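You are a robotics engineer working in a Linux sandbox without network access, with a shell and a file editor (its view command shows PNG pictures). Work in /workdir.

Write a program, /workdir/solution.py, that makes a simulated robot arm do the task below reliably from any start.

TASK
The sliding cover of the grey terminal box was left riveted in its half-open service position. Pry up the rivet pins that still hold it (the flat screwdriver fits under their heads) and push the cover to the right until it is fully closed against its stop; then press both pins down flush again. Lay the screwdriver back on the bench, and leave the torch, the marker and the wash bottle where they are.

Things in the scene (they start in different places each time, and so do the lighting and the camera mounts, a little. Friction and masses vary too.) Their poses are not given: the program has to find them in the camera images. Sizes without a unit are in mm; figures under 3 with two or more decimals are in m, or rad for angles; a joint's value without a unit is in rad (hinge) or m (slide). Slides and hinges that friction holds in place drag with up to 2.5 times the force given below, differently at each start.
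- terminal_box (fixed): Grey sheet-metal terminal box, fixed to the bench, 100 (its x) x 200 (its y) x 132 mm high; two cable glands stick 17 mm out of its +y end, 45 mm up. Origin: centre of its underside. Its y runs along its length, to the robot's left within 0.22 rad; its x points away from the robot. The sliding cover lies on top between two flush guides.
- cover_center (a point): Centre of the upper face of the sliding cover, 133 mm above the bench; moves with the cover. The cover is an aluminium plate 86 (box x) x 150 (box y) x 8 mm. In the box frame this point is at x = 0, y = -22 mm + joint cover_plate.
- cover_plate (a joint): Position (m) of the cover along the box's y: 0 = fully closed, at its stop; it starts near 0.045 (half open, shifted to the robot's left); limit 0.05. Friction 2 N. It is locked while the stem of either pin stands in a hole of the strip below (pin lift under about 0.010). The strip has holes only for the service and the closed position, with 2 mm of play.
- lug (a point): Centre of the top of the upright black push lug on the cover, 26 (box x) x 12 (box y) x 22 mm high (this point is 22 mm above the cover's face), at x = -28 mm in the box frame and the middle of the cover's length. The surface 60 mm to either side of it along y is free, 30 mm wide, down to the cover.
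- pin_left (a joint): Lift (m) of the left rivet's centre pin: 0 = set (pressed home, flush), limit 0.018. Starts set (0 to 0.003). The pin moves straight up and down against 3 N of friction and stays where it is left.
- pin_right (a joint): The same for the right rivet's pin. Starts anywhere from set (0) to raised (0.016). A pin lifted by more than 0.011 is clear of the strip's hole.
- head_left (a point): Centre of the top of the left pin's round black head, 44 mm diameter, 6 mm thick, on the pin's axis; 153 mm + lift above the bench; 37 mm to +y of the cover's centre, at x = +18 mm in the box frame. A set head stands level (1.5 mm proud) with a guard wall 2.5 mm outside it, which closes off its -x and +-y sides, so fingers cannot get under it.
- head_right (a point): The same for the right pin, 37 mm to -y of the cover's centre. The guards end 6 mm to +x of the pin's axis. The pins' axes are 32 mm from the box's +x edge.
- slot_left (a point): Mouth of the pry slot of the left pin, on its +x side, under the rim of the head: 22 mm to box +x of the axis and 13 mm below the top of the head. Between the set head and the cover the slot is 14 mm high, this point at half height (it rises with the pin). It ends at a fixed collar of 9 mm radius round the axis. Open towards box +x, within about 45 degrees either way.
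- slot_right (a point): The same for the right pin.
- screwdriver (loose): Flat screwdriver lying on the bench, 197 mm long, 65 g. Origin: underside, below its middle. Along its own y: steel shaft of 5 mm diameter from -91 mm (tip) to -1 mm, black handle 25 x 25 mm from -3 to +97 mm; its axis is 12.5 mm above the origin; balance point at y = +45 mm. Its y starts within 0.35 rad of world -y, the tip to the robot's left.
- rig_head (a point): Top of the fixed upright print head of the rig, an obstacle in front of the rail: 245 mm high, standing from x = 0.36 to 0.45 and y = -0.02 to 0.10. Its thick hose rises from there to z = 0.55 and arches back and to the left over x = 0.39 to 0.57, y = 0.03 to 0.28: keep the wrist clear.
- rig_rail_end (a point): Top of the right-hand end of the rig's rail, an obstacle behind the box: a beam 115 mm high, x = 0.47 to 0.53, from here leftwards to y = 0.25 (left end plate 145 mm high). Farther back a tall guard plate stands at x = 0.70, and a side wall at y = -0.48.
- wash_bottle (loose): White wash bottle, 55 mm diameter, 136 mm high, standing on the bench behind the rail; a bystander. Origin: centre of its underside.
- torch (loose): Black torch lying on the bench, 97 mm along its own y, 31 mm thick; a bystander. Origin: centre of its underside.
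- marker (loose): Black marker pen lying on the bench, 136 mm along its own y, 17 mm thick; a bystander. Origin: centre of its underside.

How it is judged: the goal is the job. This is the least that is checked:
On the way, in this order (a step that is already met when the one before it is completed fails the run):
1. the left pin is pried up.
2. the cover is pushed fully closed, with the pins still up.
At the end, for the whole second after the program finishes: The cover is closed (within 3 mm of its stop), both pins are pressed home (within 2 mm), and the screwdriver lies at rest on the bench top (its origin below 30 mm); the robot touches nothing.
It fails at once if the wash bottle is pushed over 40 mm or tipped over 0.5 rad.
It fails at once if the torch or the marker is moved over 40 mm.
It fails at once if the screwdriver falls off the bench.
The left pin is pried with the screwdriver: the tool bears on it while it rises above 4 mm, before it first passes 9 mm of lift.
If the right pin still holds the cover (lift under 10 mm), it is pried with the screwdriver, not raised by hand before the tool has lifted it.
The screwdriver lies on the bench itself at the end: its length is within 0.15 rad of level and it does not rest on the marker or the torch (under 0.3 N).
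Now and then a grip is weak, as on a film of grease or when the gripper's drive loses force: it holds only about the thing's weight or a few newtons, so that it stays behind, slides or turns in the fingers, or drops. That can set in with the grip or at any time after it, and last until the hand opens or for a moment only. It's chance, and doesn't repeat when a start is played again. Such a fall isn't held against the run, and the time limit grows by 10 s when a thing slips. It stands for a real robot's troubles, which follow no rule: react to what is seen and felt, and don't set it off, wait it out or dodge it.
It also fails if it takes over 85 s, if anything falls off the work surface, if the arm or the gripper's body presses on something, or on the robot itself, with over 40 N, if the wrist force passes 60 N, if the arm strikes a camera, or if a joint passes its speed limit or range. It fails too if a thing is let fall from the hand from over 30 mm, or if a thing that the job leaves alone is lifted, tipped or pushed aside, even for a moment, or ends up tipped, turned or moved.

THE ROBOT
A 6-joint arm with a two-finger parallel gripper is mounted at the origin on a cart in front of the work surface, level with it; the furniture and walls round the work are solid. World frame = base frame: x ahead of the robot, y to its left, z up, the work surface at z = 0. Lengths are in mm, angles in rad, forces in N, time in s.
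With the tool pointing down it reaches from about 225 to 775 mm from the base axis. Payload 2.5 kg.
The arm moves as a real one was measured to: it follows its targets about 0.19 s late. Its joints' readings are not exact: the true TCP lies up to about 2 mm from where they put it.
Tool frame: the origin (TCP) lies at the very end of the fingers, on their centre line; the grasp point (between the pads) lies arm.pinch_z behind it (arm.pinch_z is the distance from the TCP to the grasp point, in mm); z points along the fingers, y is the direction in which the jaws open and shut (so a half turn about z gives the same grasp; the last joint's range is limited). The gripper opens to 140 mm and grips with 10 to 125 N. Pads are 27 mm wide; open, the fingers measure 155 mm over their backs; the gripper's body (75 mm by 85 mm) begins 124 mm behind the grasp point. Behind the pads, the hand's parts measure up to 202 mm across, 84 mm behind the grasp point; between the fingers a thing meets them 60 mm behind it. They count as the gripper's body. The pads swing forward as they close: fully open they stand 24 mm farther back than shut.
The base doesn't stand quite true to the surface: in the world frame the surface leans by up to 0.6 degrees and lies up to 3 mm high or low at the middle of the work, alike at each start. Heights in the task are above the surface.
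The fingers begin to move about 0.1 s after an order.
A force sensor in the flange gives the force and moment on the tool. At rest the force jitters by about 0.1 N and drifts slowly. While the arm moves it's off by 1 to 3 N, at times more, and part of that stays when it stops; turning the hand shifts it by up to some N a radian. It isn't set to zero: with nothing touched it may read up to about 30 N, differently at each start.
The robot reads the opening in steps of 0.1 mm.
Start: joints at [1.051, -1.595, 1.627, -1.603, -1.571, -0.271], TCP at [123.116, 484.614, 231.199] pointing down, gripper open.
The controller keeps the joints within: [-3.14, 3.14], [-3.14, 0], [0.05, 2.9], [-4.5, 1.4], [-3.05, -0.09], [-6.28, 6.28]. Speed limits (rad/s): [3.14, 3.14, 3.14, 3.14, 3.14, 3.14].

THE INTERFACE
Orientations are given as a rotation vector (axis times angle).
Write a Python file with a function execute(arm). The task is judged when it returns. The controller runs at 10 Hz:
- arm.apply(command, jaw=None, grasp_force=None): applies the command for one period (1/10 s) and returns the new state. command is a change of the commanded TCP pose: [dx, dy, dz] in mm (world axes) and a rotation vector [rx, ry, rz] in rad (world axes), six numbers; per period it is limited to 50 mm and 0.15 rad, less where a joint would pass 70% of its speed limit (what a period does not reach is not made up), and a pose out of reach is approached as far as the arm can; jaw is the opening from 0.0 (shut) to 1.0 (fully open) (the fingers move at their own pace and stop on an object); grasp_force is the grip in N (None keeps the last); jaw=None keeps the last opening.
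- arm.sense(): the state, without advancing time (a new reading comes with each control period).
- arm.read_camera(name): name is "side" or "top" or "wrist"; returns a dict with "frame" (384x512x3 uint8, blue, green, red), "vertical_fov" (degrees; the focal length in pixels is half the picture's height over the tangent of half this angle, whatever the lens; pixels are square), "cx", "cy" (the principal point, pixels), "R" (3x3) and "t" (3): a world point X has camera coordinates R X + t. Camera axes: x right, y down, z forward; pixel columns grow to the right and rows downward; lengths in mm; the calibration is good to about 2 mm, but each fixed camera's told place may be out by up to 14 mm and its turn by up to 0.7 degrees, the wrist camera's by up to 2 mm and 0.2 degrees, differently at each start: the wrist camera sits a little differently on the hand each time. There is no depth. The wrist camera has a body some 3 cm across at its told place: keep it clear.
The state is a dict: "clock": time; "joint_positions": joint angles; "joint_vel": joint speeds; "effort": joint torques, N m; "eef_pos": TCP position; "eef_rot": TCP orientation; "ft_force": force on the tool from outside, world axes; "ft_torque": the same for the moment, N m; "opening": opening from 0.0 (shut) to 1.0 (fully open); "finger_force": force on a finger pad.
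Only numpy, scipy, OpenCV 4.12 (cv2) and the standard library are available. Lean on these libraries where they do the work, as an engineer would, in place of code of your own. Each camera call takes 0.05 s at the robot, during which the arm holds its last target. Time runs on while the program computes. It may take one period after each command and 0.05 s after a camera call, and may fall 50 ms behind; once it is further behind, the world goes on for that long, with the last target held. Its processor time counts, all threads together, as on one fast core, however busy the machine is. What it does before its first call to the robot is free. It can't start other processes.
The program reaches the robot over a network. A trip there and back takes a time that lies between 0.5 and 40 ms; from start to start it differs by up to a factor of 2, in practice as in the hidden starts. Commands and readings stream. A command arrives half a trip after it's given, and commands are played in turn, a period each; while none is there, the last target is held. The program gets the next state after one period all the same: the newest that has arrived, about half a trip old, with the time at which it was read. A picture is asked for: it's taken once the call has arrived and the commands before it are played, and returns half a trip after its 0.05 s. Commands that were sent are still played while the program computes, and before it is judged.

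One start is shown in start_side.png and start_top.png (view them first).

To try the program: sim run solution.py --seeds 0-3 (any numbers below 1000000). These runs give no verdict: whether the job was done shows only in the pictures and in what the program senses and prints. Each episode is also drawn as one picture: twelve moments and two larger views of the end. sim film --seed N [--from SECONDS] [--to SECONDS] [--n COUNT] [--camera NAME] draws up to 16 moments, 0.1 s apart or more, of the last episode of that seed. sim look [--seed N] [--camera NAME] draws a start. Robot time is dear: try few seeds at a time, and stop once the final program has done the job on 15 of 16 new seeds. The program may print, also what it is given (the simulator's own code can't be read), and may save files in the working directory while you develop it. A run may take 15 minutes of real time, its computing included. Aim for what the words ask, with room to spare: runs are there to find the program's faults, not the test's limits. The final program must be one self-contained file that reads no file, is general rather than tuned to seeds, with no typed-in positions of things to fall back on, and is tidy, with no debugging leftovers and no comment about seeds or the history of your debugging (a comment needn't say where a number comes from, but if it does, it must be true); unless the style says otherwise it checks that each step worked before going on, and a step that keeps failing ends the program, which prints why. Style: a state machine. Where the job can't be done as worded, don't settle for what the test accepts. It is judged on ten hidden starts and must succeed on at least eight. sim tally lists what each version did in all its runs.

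View /workdir/start_side.png

View /workdir/start_top.png

```bash
cd /workdir; ls -la; sim --help; sim run --help; sim look --help; sim film --help; nproc; python3 -c "import scipy, cv2; print(scipy.__version__, cv2.__version__)"
```

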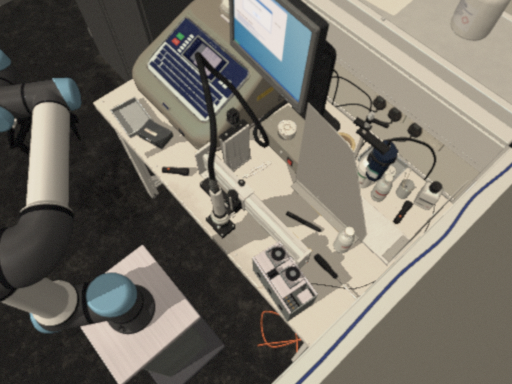

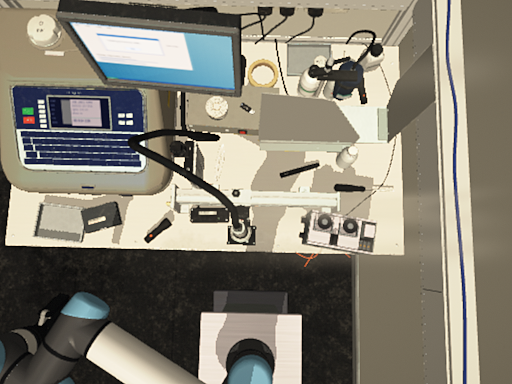

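```text
total 604
drwxr-xr-x  3 agent agent   4096 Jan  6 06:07 .
drwxr-xr-x 23 root  root    4096 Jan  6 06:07 ..
drwxr-xr-x  2 agent agent   4096 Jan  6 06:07 pics
-rw-r--r--  1 agent agent 327626 Jan  1  1970 start_side.png
-rw-r--r--  1 agent agent 276290 Jan  1  1970 start_top.png
usage: sim [-h] {run,look,film,tally} ...

positional arguments:
  {run,look,film,tally}

options:
  -h, --help            show this help message and exit
usage: sim run [-h] [--seeds SEEDS] [--film] program

positional arguments:
  program

options:
  -h, --help     show this help message and exit
  --seeds SEEDS
  --film
usage: sim look [-h] [--seed SEED] [--camera CAMERA]

options:
  -h, --help       show this help message and exit
  --seed SEED
  --camera CAMERA
usage: sim film [-h] [--seed SEED] [--from START] [--to STOP] [--n N]
                [--camera CAMERA]

options:
  -h, --help       show this help message and exit
  --seed SEED
  --from START
  --to STOP
  --n N
  --camera CAMERA
4
1.16.1 4.12.0
```

```bash
cd /workdir; sim look --seed 0; sim look --seed 1 --camera top; sim look --seed 1 --camera wrist; ls pics; python3 -c "
import cv2
a=cv2.imread('start_top.png');b=cv2.imread('start_side.png')
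print(a.shape)
A=cv2.resize(a[130:270,270:420],None,fx=6,fy=6,interpolation=cv2.INTER_CUBIC)
B=cv2.resize(b[190:330,230:380],None,fx=6,fy=6,interpolation=cv2.INTER_CUBIC)
cv2.imwrite('z.png',cv2.hconcat([A,B]))"
```

View /workdir/z.png

```text
picture: /workdir/pics/look_1.png
picture: /workdir/pics/look_2.png
picture: /workdir/pics/look_3.png
look_1.png
look_2.png
look_3.png
(384, 512, 3)
```

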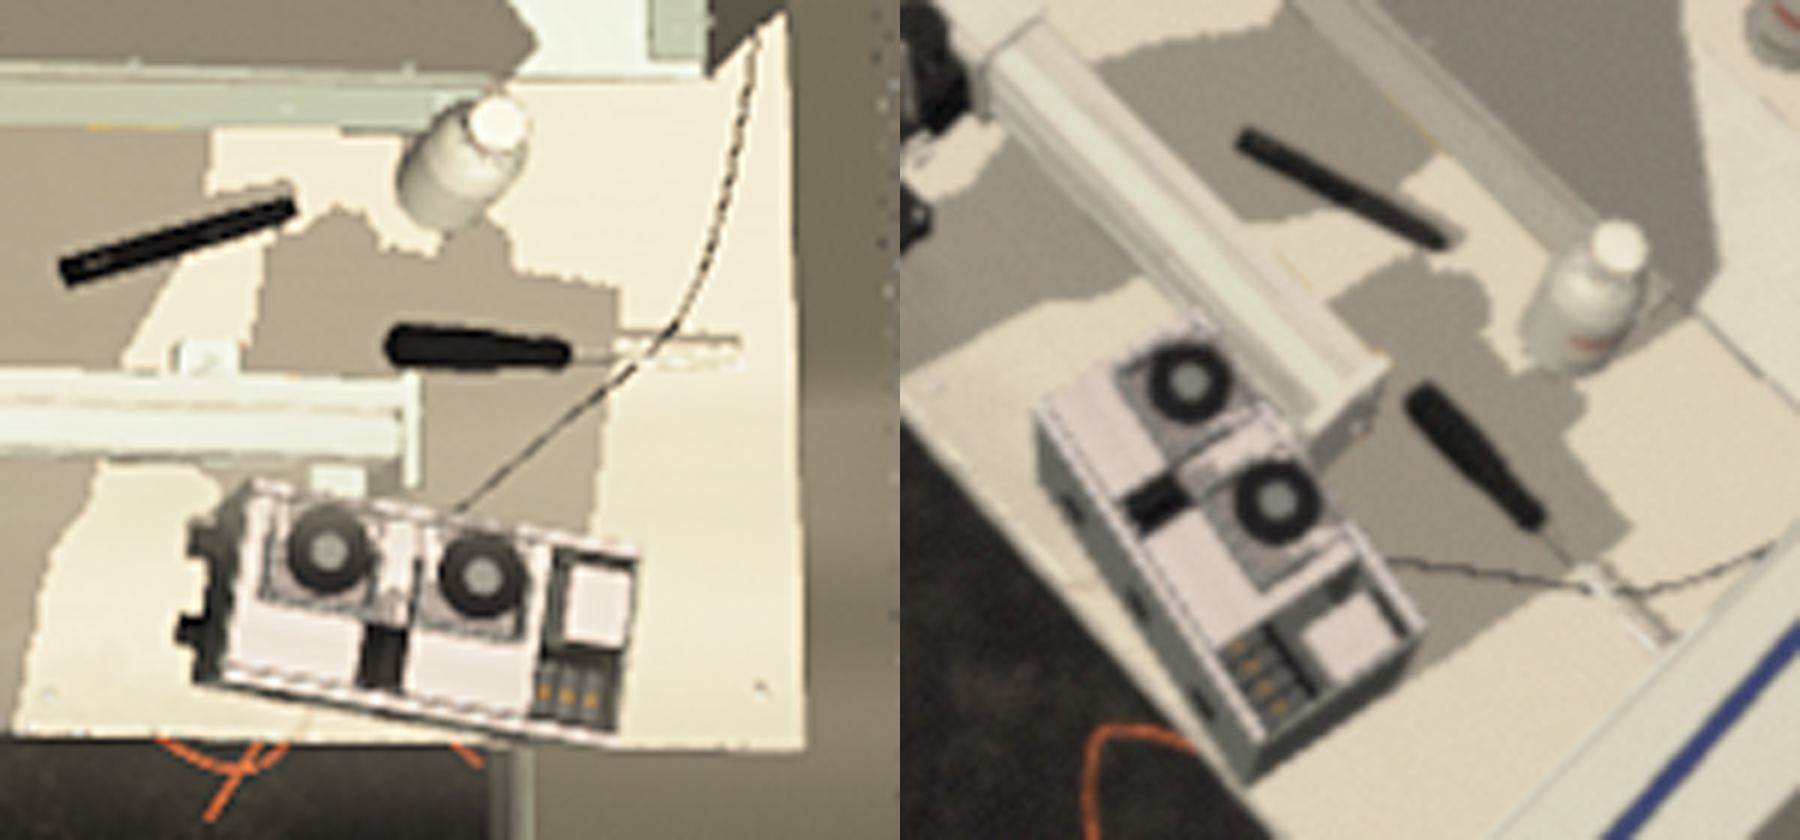

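View /workdir/pics/look_1.png

View /workdir/pics/look_2.png

View /workdir/pics/look_3.png

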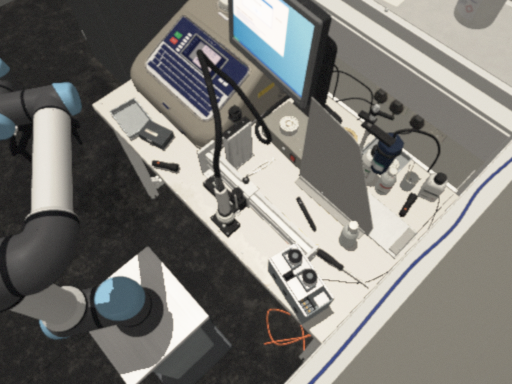

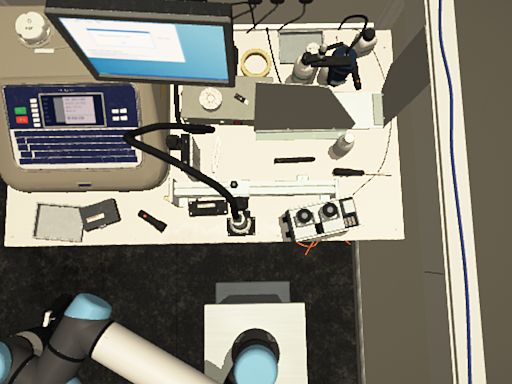

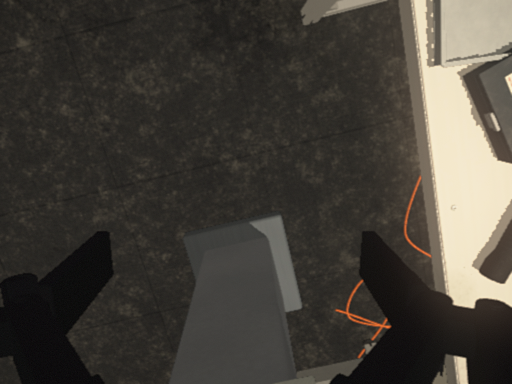

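```bash
cd /workdir; mkdir -p d; cat > p0.py <<'E'
import numpy as np, pickle, time, os
def execute(arm):
    s=arm.sense()
    d={n:arm.read_camera(n) for n in ('side','top','wrist')}
    d['s']=s; d['pinch']=arm.pinch_z
    print(s, arm.pinch_z, [a for a in dir(arm) if not a.startswith('_')])
    for n in ('side','top','wrist'):
        c=d[n]; R=np.array(c['R']); print(n,c['vertical_fov'],c['cx'],c['cy'],-R.T@np.array(c['t']),R.round(3).tolist())
    k=len([f for f in os.listdir('d') if f.startswith('s')])
    pickle.dump(d,open('d/s%d.pkl'%k,'wb'))
E
sim run p0.py --seeds 0-1; ls d; sim tally
```

```text
seed 0: ran (1.5 s)
  peaks (forces smoothed over 0.04 s; joint_speed as a share of its limit): {'wrist_N': 0.02, 'joint_speed': 0.0}
  printed:
    {'clock': 0.0, 'joint_positions': array([ 1.050684, -1.5945  ,  1.627224, -1.6035  , -1.5708  , -0.271332]), 'joint_vel': array([ 0.00175398, -0.00080329, -0.00230799, -0.00184435, -0.0017282 ,
           -0.00031382]), 'effort': array([-1.80968240e-01, -2.27819206e+01, -2.36998511e+01, -2.63330509e+00,
           -2.26778849e-02,  1.44049158e-03]), 'eef_pos': array([123.11990338, 484.60468096, 231.1870582 ]), 'eef_rot': array([ 2.47988218e+00,  1.92865728e+00, -2.73435881e-05]), 'ft_force': array([ 3.02218686,  5.56570459, -9.30705765]), 'ft_torque': array([ 0.14664766, -0.18188359, -0.06041209]), 'finger_force': 0.0, 'opening': 0.9996428571428569} 18.8 ['IKError', 'apply', 'pinch_z', 'read_camera', 'sense']
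    side 49.61516061273099 257.08011314239263 189.83012563899172 [ 115.75417014 -454.80690646 1324.62981732] [[0.727, -0.686, -0.029], [-0.622, -0.639, -0.452], [0.291, 0.347, -0.892]]
    top 46.4092699919645 252.05439185854206 189.0575866514827 [ 331.43285807   17.92461229 1463.93155667] [[-0.003, -1.0, -0.005], [-0.989, 0.004, -0.149], [0.149, 0.005, -0.989]]
    wrist 53.656840410381825 250.27624488644693 196.49034339303333 [150.48157671 563.86782175 456.0228831 ] [[0.969, -0.246, 0.001], [-0.239, -0.939, 0.248], [-0.061, -0.241, -0.969]]
seed 1: ran (1.49 s)
  peaks (forces smoothed over 0.04 s; joint_speed as a share of its limit): {'wrist_N': 0.02, 'joint_speed': 0.0}
  printed:
    {'clock': 0.0, 'joint_positions': array([ 1.050708, -1.594488,  1.6272  , -1.603512, -1.5708  , -0.271296]), 'joint_vel': array([-0.0002452 ,  0.000606  , -0.0018816 , -0.00076147,  0.00383489,
            0.00220869]), 'effort': array([-1.80179325e-01, -2.27866912e+01, -2.36980506e+01, -2.63276482e+00,
           -1.86577523e-02,  3.37311630e-03]), 'eef_pos': array([123.11498436, 484.61935523, 231.19428046]), 'eef_rot': array([2.47990095e+00, 1.92864800e+00, 7.52929676e-06]), 'ft_force': array([ 0.76170773, -5.47916046, -2.40462411]), 'ft_torque': array([-0.05594419,  0.02089546, -0.05433879]), 'finger_force': 0.0, 'opening': 0.9996428571428569} 18.8 ['IKError', 'apply', 'pinch_z', 'read_camera', 'sense']
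    side 49.61516061273099 257.08011314239263 189.83012563899172 [ 133.73659031 -450.81046638 1348.69014569] [[0.738, -0.675, -0.016], [-0.615, -0.663, -0.426], [0.277, 0.324, -0.904]]
    top 46.4092699919645 252.05439185854206 189.0575866514827 [ 321.23545016   10.32731715 1453.11859785] [[-0.019, -1.0, -0.008], [-0.992, 0.02, -0.125], [0.125, 0.005, -0.992]]
    wrist 53.656840410381825 250.27624488644693 196.49034339303333 [150.48333612 563.8671871  456.02289943] [[0.969, -0.246, 0.001], [-0.239, -0.939, 0.248], [-0.061, -0.241, -0.969]]
2 run
s0.pkl
s1.pkl
version 1, p0.py: 2 runs, on seeds 0-1; peak wrist force 0 N, highest fall 0 mm, largest shift of a thing to be left alone 0 mm
The program as it stands hasn't run.
```

```bash
cd /workdir; cat > u.py <<'E'
import numpy as np, pickle, cv2
def bp(c,uv,z):
    f=192/np.tan(np.radians(c['vertical_fov'])/2); R=np.array(c['R']); o=-R.T@np.array(c['t'])
    d=R.T@np.array([(uv[0]-c['cx'])/f,(uv[1]-c['cy'])/f,1]); return o+d*(z-o[2])/d[2]
def pj(c,X):
    f=192/np.tan(np.radians(c['vertical_fov'])/2); Y=np.array(X)@np.array(c['R']).T+c['t']
    return Y[...,:2]/Y[...,2:]*f+[c['cx'],c['cy']]
def ortho(c,z,x0=300,x1=750,y0=-520,y1=0,s=2,grid=True):
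    xs=x1-np.arange((x1-x0)*s)/s; ys=y1-np.arange((y1-y0)*s)/s
    X=np.stack(np.broadcast_arrays(xs[:,None],ys[None,:],z),-1)
    m=pj(c,X).astype('f4'); im=cv2.remap(c['frame'],m[...,0],m[...,1],cv2.INTER_CUBIC)
    if grid:
      for x in range(int(np.ceil(x0/50)*50),x1,50):
        cv2.line(im,(0,(x1-x)*s),(im.shape[1],(x1-x)*s),(0,200,0),1); cv2.putText(im,str(x),(0,(x1-x)*s),0,.5,(0,0,255))
      for y in range(int(np.ceil(y0/50)*50),y1,50):
        cv2.line(im,((y1-y)*s,0),((y1-y)*s,im.shape[0]),(0,200,0),1); cv2.putText(im,str(y),((y1-y)*s,12),0,.5,(0,0,255))
    return im
def fk(q):
    d=[162.5,0,0,133.3,99.7,99.6];a=[0,-425,-392.2,0,0,0];al=[np.pi/2,0,0,np.pi/2,-np.pi/2,0]
    T=np.diag([-1,-1,1,1.]);o=[]
    for i in range(6):
        c,s=np.cos(q[i]),np.sin(q[i]);ca,sa=np.cos(al[i]),np.sin(al[i])
        T=T@np.array([[c,-s*ca,s*sa,a[i]*c],[s,c*ca,-c*sa,a[i]*s],[0,sa,ca,d[i]],[0,0,0,1]]);o.append(T)
    return o
E
python3 -c "
from u import *
d=pickle.load(open('d/s0.pkl','rb'));e=pickle.load(open('d/s1.pkl','rb'))
for T in fk(d['s']['joint_positions']):print(T[:3,3].round(1))
cv2.imwrite('z.png',cv2.vconcat([cv2.hconcat([ortho(k['top'],12),ortho(k['top'],140)]) for k in (d,e)]))
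"
```

View /workdir/z.png

```text
[  0.    0.  162.5]
[ -5.   -8.7 587.4]
[189.8 331.4 574.5]
[ 74.1 397.7 574.5]
[123.7 484.2 574.5]
[123.7 484.2 474.9]
```

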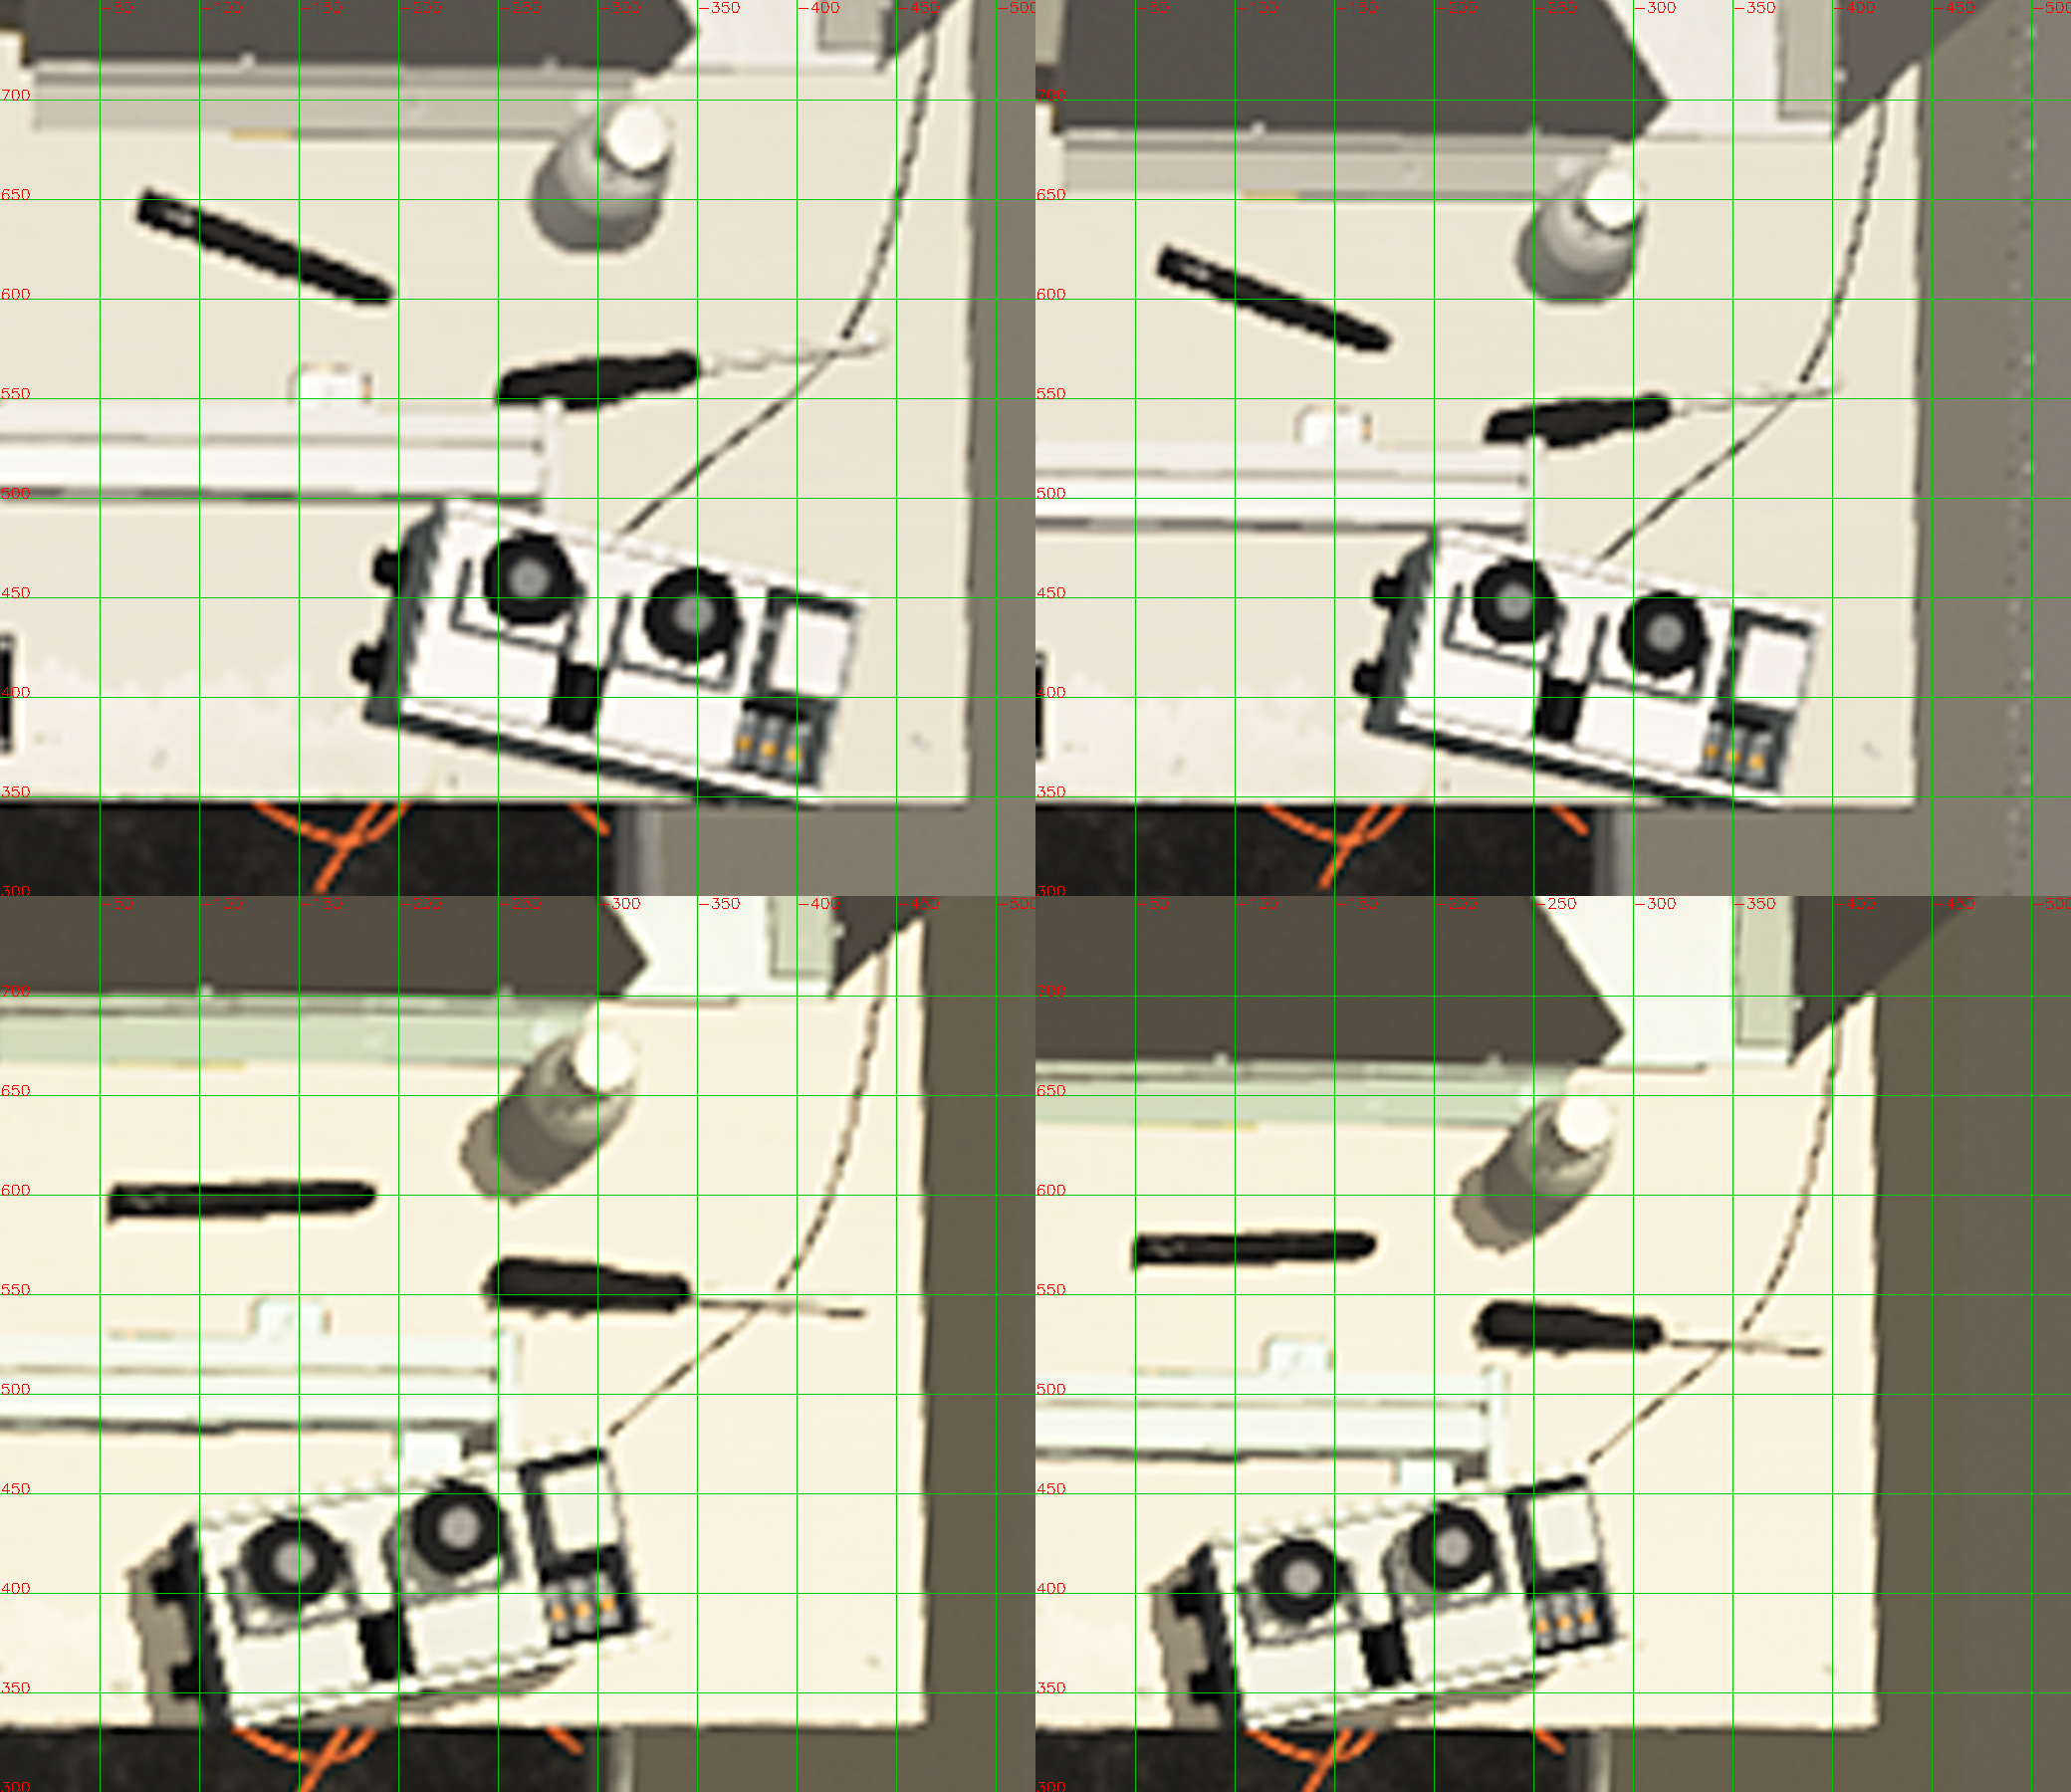

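```bash
cd /workdir; for s in $(seq 2 25); do p=$(sim look --seed $s --camera top | awk '{print $2}'); cp $p d/top$s.png; done; python3 -c "
import cv2,numpy as np
ims=[cv2.resize(cv2.imread('d/top%d.png'%s)[125:265,260:420],None,fx=2,fy=2,interpolation=cv2.INTER_CUBIC) for s in range(2,26)]
cv2.imwrite('z.png',cv2.vconcat([cv2.hconcat(ims[i:i+6]) for i in range(0,24,6)]))"
```

View /workdir/z.png

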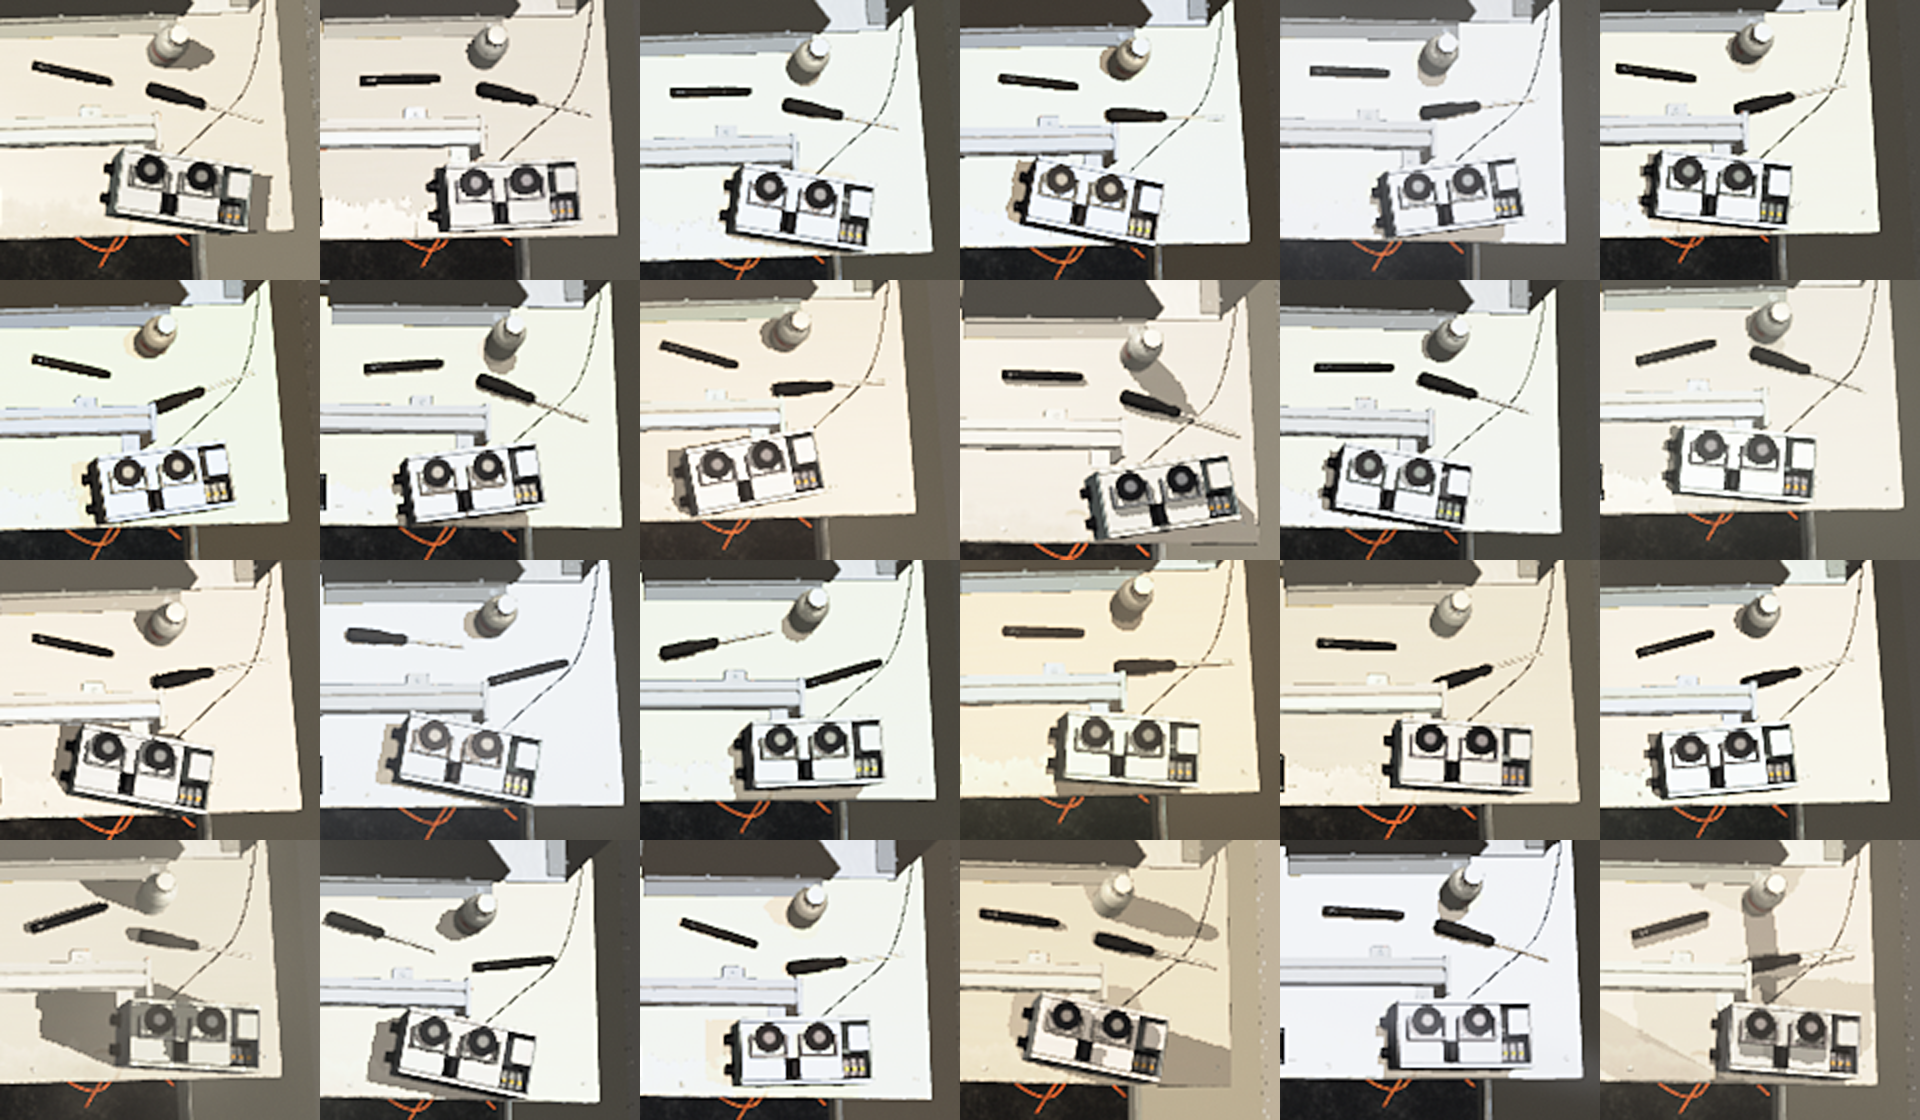

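```bash
cd /workdir; cat > mv.py <<'E'
import numpy as np, pickle, os
from scipy.spatial.transform import Rotation as Rot
def down(yaw): return Rot.from_euler('z',yaw)*Rot.from_euler('x',np.pi)
class M:
    def __init__(s,arm):
        s.arm=arm; s.s=arm.sense(); s.p=s.s['eef_pos'].copy(); s.r=Rot.from_rotvec(s.s['eef_rot']); s.log=[]; s.ims=[]
    def step(s,p,r,**k):
        s.s=s.arm.apply(np.r_[p-s.p,(r*s.r.inv()).as_rotvec()],**k); s.p=np.array(p,float); s.r=r; s.log.append((s.p,s.s))
    def wait(s,n,**k):
        for i in range(n): s.step(s.p,s.r,**k)
    def go(s,p,r=None,v=250,w=1.0,**k):
        p=np.array(p,float); r=s.r if r is None else r; p0,r0=s.p,s.r; rv=(r*r0.inv()).as_rotvec()
        n=int(np.ceil(10*max(1.5*np.linalg.norm(p-p0)/v,1.5*np.linalg.norm(rv)/w,.3)))
        for i in range(1,n+1):
            u=i/n;u=u*u*(3-2*u); s.step(p0+(p-p0)*u,Rot.from_rotvec(rv*u)*r0,**k)
    def snap(s,tag,names=('wrist',)):
        for n in names: s.ims.append((tag,n,s.arm.read_camera(n),s.arm.sense()))
        print(tag,s.s['clock'],(s.s['eef_pos']-s.p).round(2),s.s['ft_force'].round(1),s.s['joint_positions'].round(2))
    def save(s,pre):
        k=len([f for f in os.listdir('d') if f.startswith(pre)])
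        pickle.dump((s.ims,s.log),open('d/%s%d.pkl'%(pre,k),'wb'))
    def swing(s):
        s.go([200,230,300],down(0),v=400,w=1.3,jaw=0.3)
        s.go([255,0,300],down(-np.pi/2),v=400,w=1.3)
        s.go([330,-170,300],v=400)
E
cat mv.py > p1.py; cat >> p1.py <<'E'
def execute(arm):
    m=M(arm); m.snap('start',('top','side'))
    m.swing()
    for i,(p,y) in enumerate([([400,-170,280],-90),([500,-200,280],-90),([560,-220,230],-90),([590,-100,230],-90),([520,-230,230],-135),([520,-230,220],-180),([450,-230,200],-180)]):
        m.go(p,down(np.radians(y))); m.wait(5); m.snap('v%d'%i,('wrist','side'))
    m.save('a')
E
sim run p1.py --seeds 0,15
```

```text
seed 0: ran (15.46 s)
  peaks (forces smoothed over 0.04 s; joint_speed as a share of its limit): {'wrist_N': 1.53, 'joint_speed': 0.3}
  printed:
    start 0.0 [0. 0. 0.] [ 3.   5.6 -9.3] [ 1.05 -1.59  1.63 -1.6  -1.57 -0.27]
    v0 5.325 [-0.23  0.01  0.06] [ 2.1 -4.3 -9.5] [-0.72 -1.75  1.64 -1.46 -1.57  0.86]
    v1 6.6583 [-0.19  0.07 -0.01] [ 2.  -3.9 -9.2] [-0.63 -1.5   1.4  -1.48 -1.57  0.94]
    v2 7.7833 [-0.19  0.06  0.14] [ 2.5 -3.7 -9.8] [-0.6  -1.35  1.36 -1.58 -1.57  0.97]
    v3 9.2167 [-0.04 -0.15  0.01] [ 2.  -5.  -9.3] [-0.39 -1.35  1.37 -1.58 -1.57  1.18]
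    v4 11.05 [0.03 0.09 0.  ] [-0.9 -2.5 -9.5] [-0.65 -1.43  1.45 -1.6  -1.57  1.7 ]
    v5 12.8833 [-0.    0.    0.03] [-2.7  0.7 -8.9] [-0.65 -1.43  1.48 -1.62 -1.57  2.49]
    v6 14.0167 [0.21 0.   0.09] [-3.   0.7 -8.9] [-0.74 -1.58  1.69 -1.68 -1.57  2.4 ]
seed 15: ran (15.47 s)
  peaks (forces smoothed over 0.04 s; joint_speed as a share of its limit): {'wrist_N': 1.53, 'joint_speed': 0.3}
  printed:
    start 0.0 [0. 0. 0.] [-1.2 -1.2  2.4] [ 1.05 -1.59  1.63 -1.6  -1.57 -0.27]
    v0 5.325 [-0.24  0.02  0.02] [-2.6 -4.5  2.9] [-0.72 -1.75  1.64 -1.46 -1.57  0.86]
    v1 6.6583 [-0.19  0.06 -0.04] [-2.4 -4.   3. ] [-0.63 -1.5   1.4  -1.48 -1.57  0.94]
    v2 7.7917 [-0.19  0.07  0.12] [-2.6 -4.1  2.8] [-0.6  -1.35  1.36 -1.58 -1.57  0.97]
    v3 9.225 [-0.05 -0.16 -0.01] [-2.3 -4.6  3.1] [-0.39 -1.35  1.37 -1.58 -1.57  1.18]
    v4 11.0583 [0.06 0.09 0.  ] [-3.6 -3.2  2.4] [-0.65 -1.43  1.45 -1.6  -1.57  1.7 ]
    v5 12.8917 [-0.01  0.01  0.  ] [-3.4 -2.6  2.8] [-0.65 -1.43  1.48 -1.62 -1.57  2.49]
    v6 14.025 [ 0.21 -0.    0.07] [-3.3 -2.2  2.5] [-0.74 -1.58  1.69 -1.68 -1.57  2.4 ]
seed 0 drawn, picture: /workdir/pics/film_4_0.png
seed 15 drawn, picture: /workdir/pics/film_4_15.png
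2 run
```

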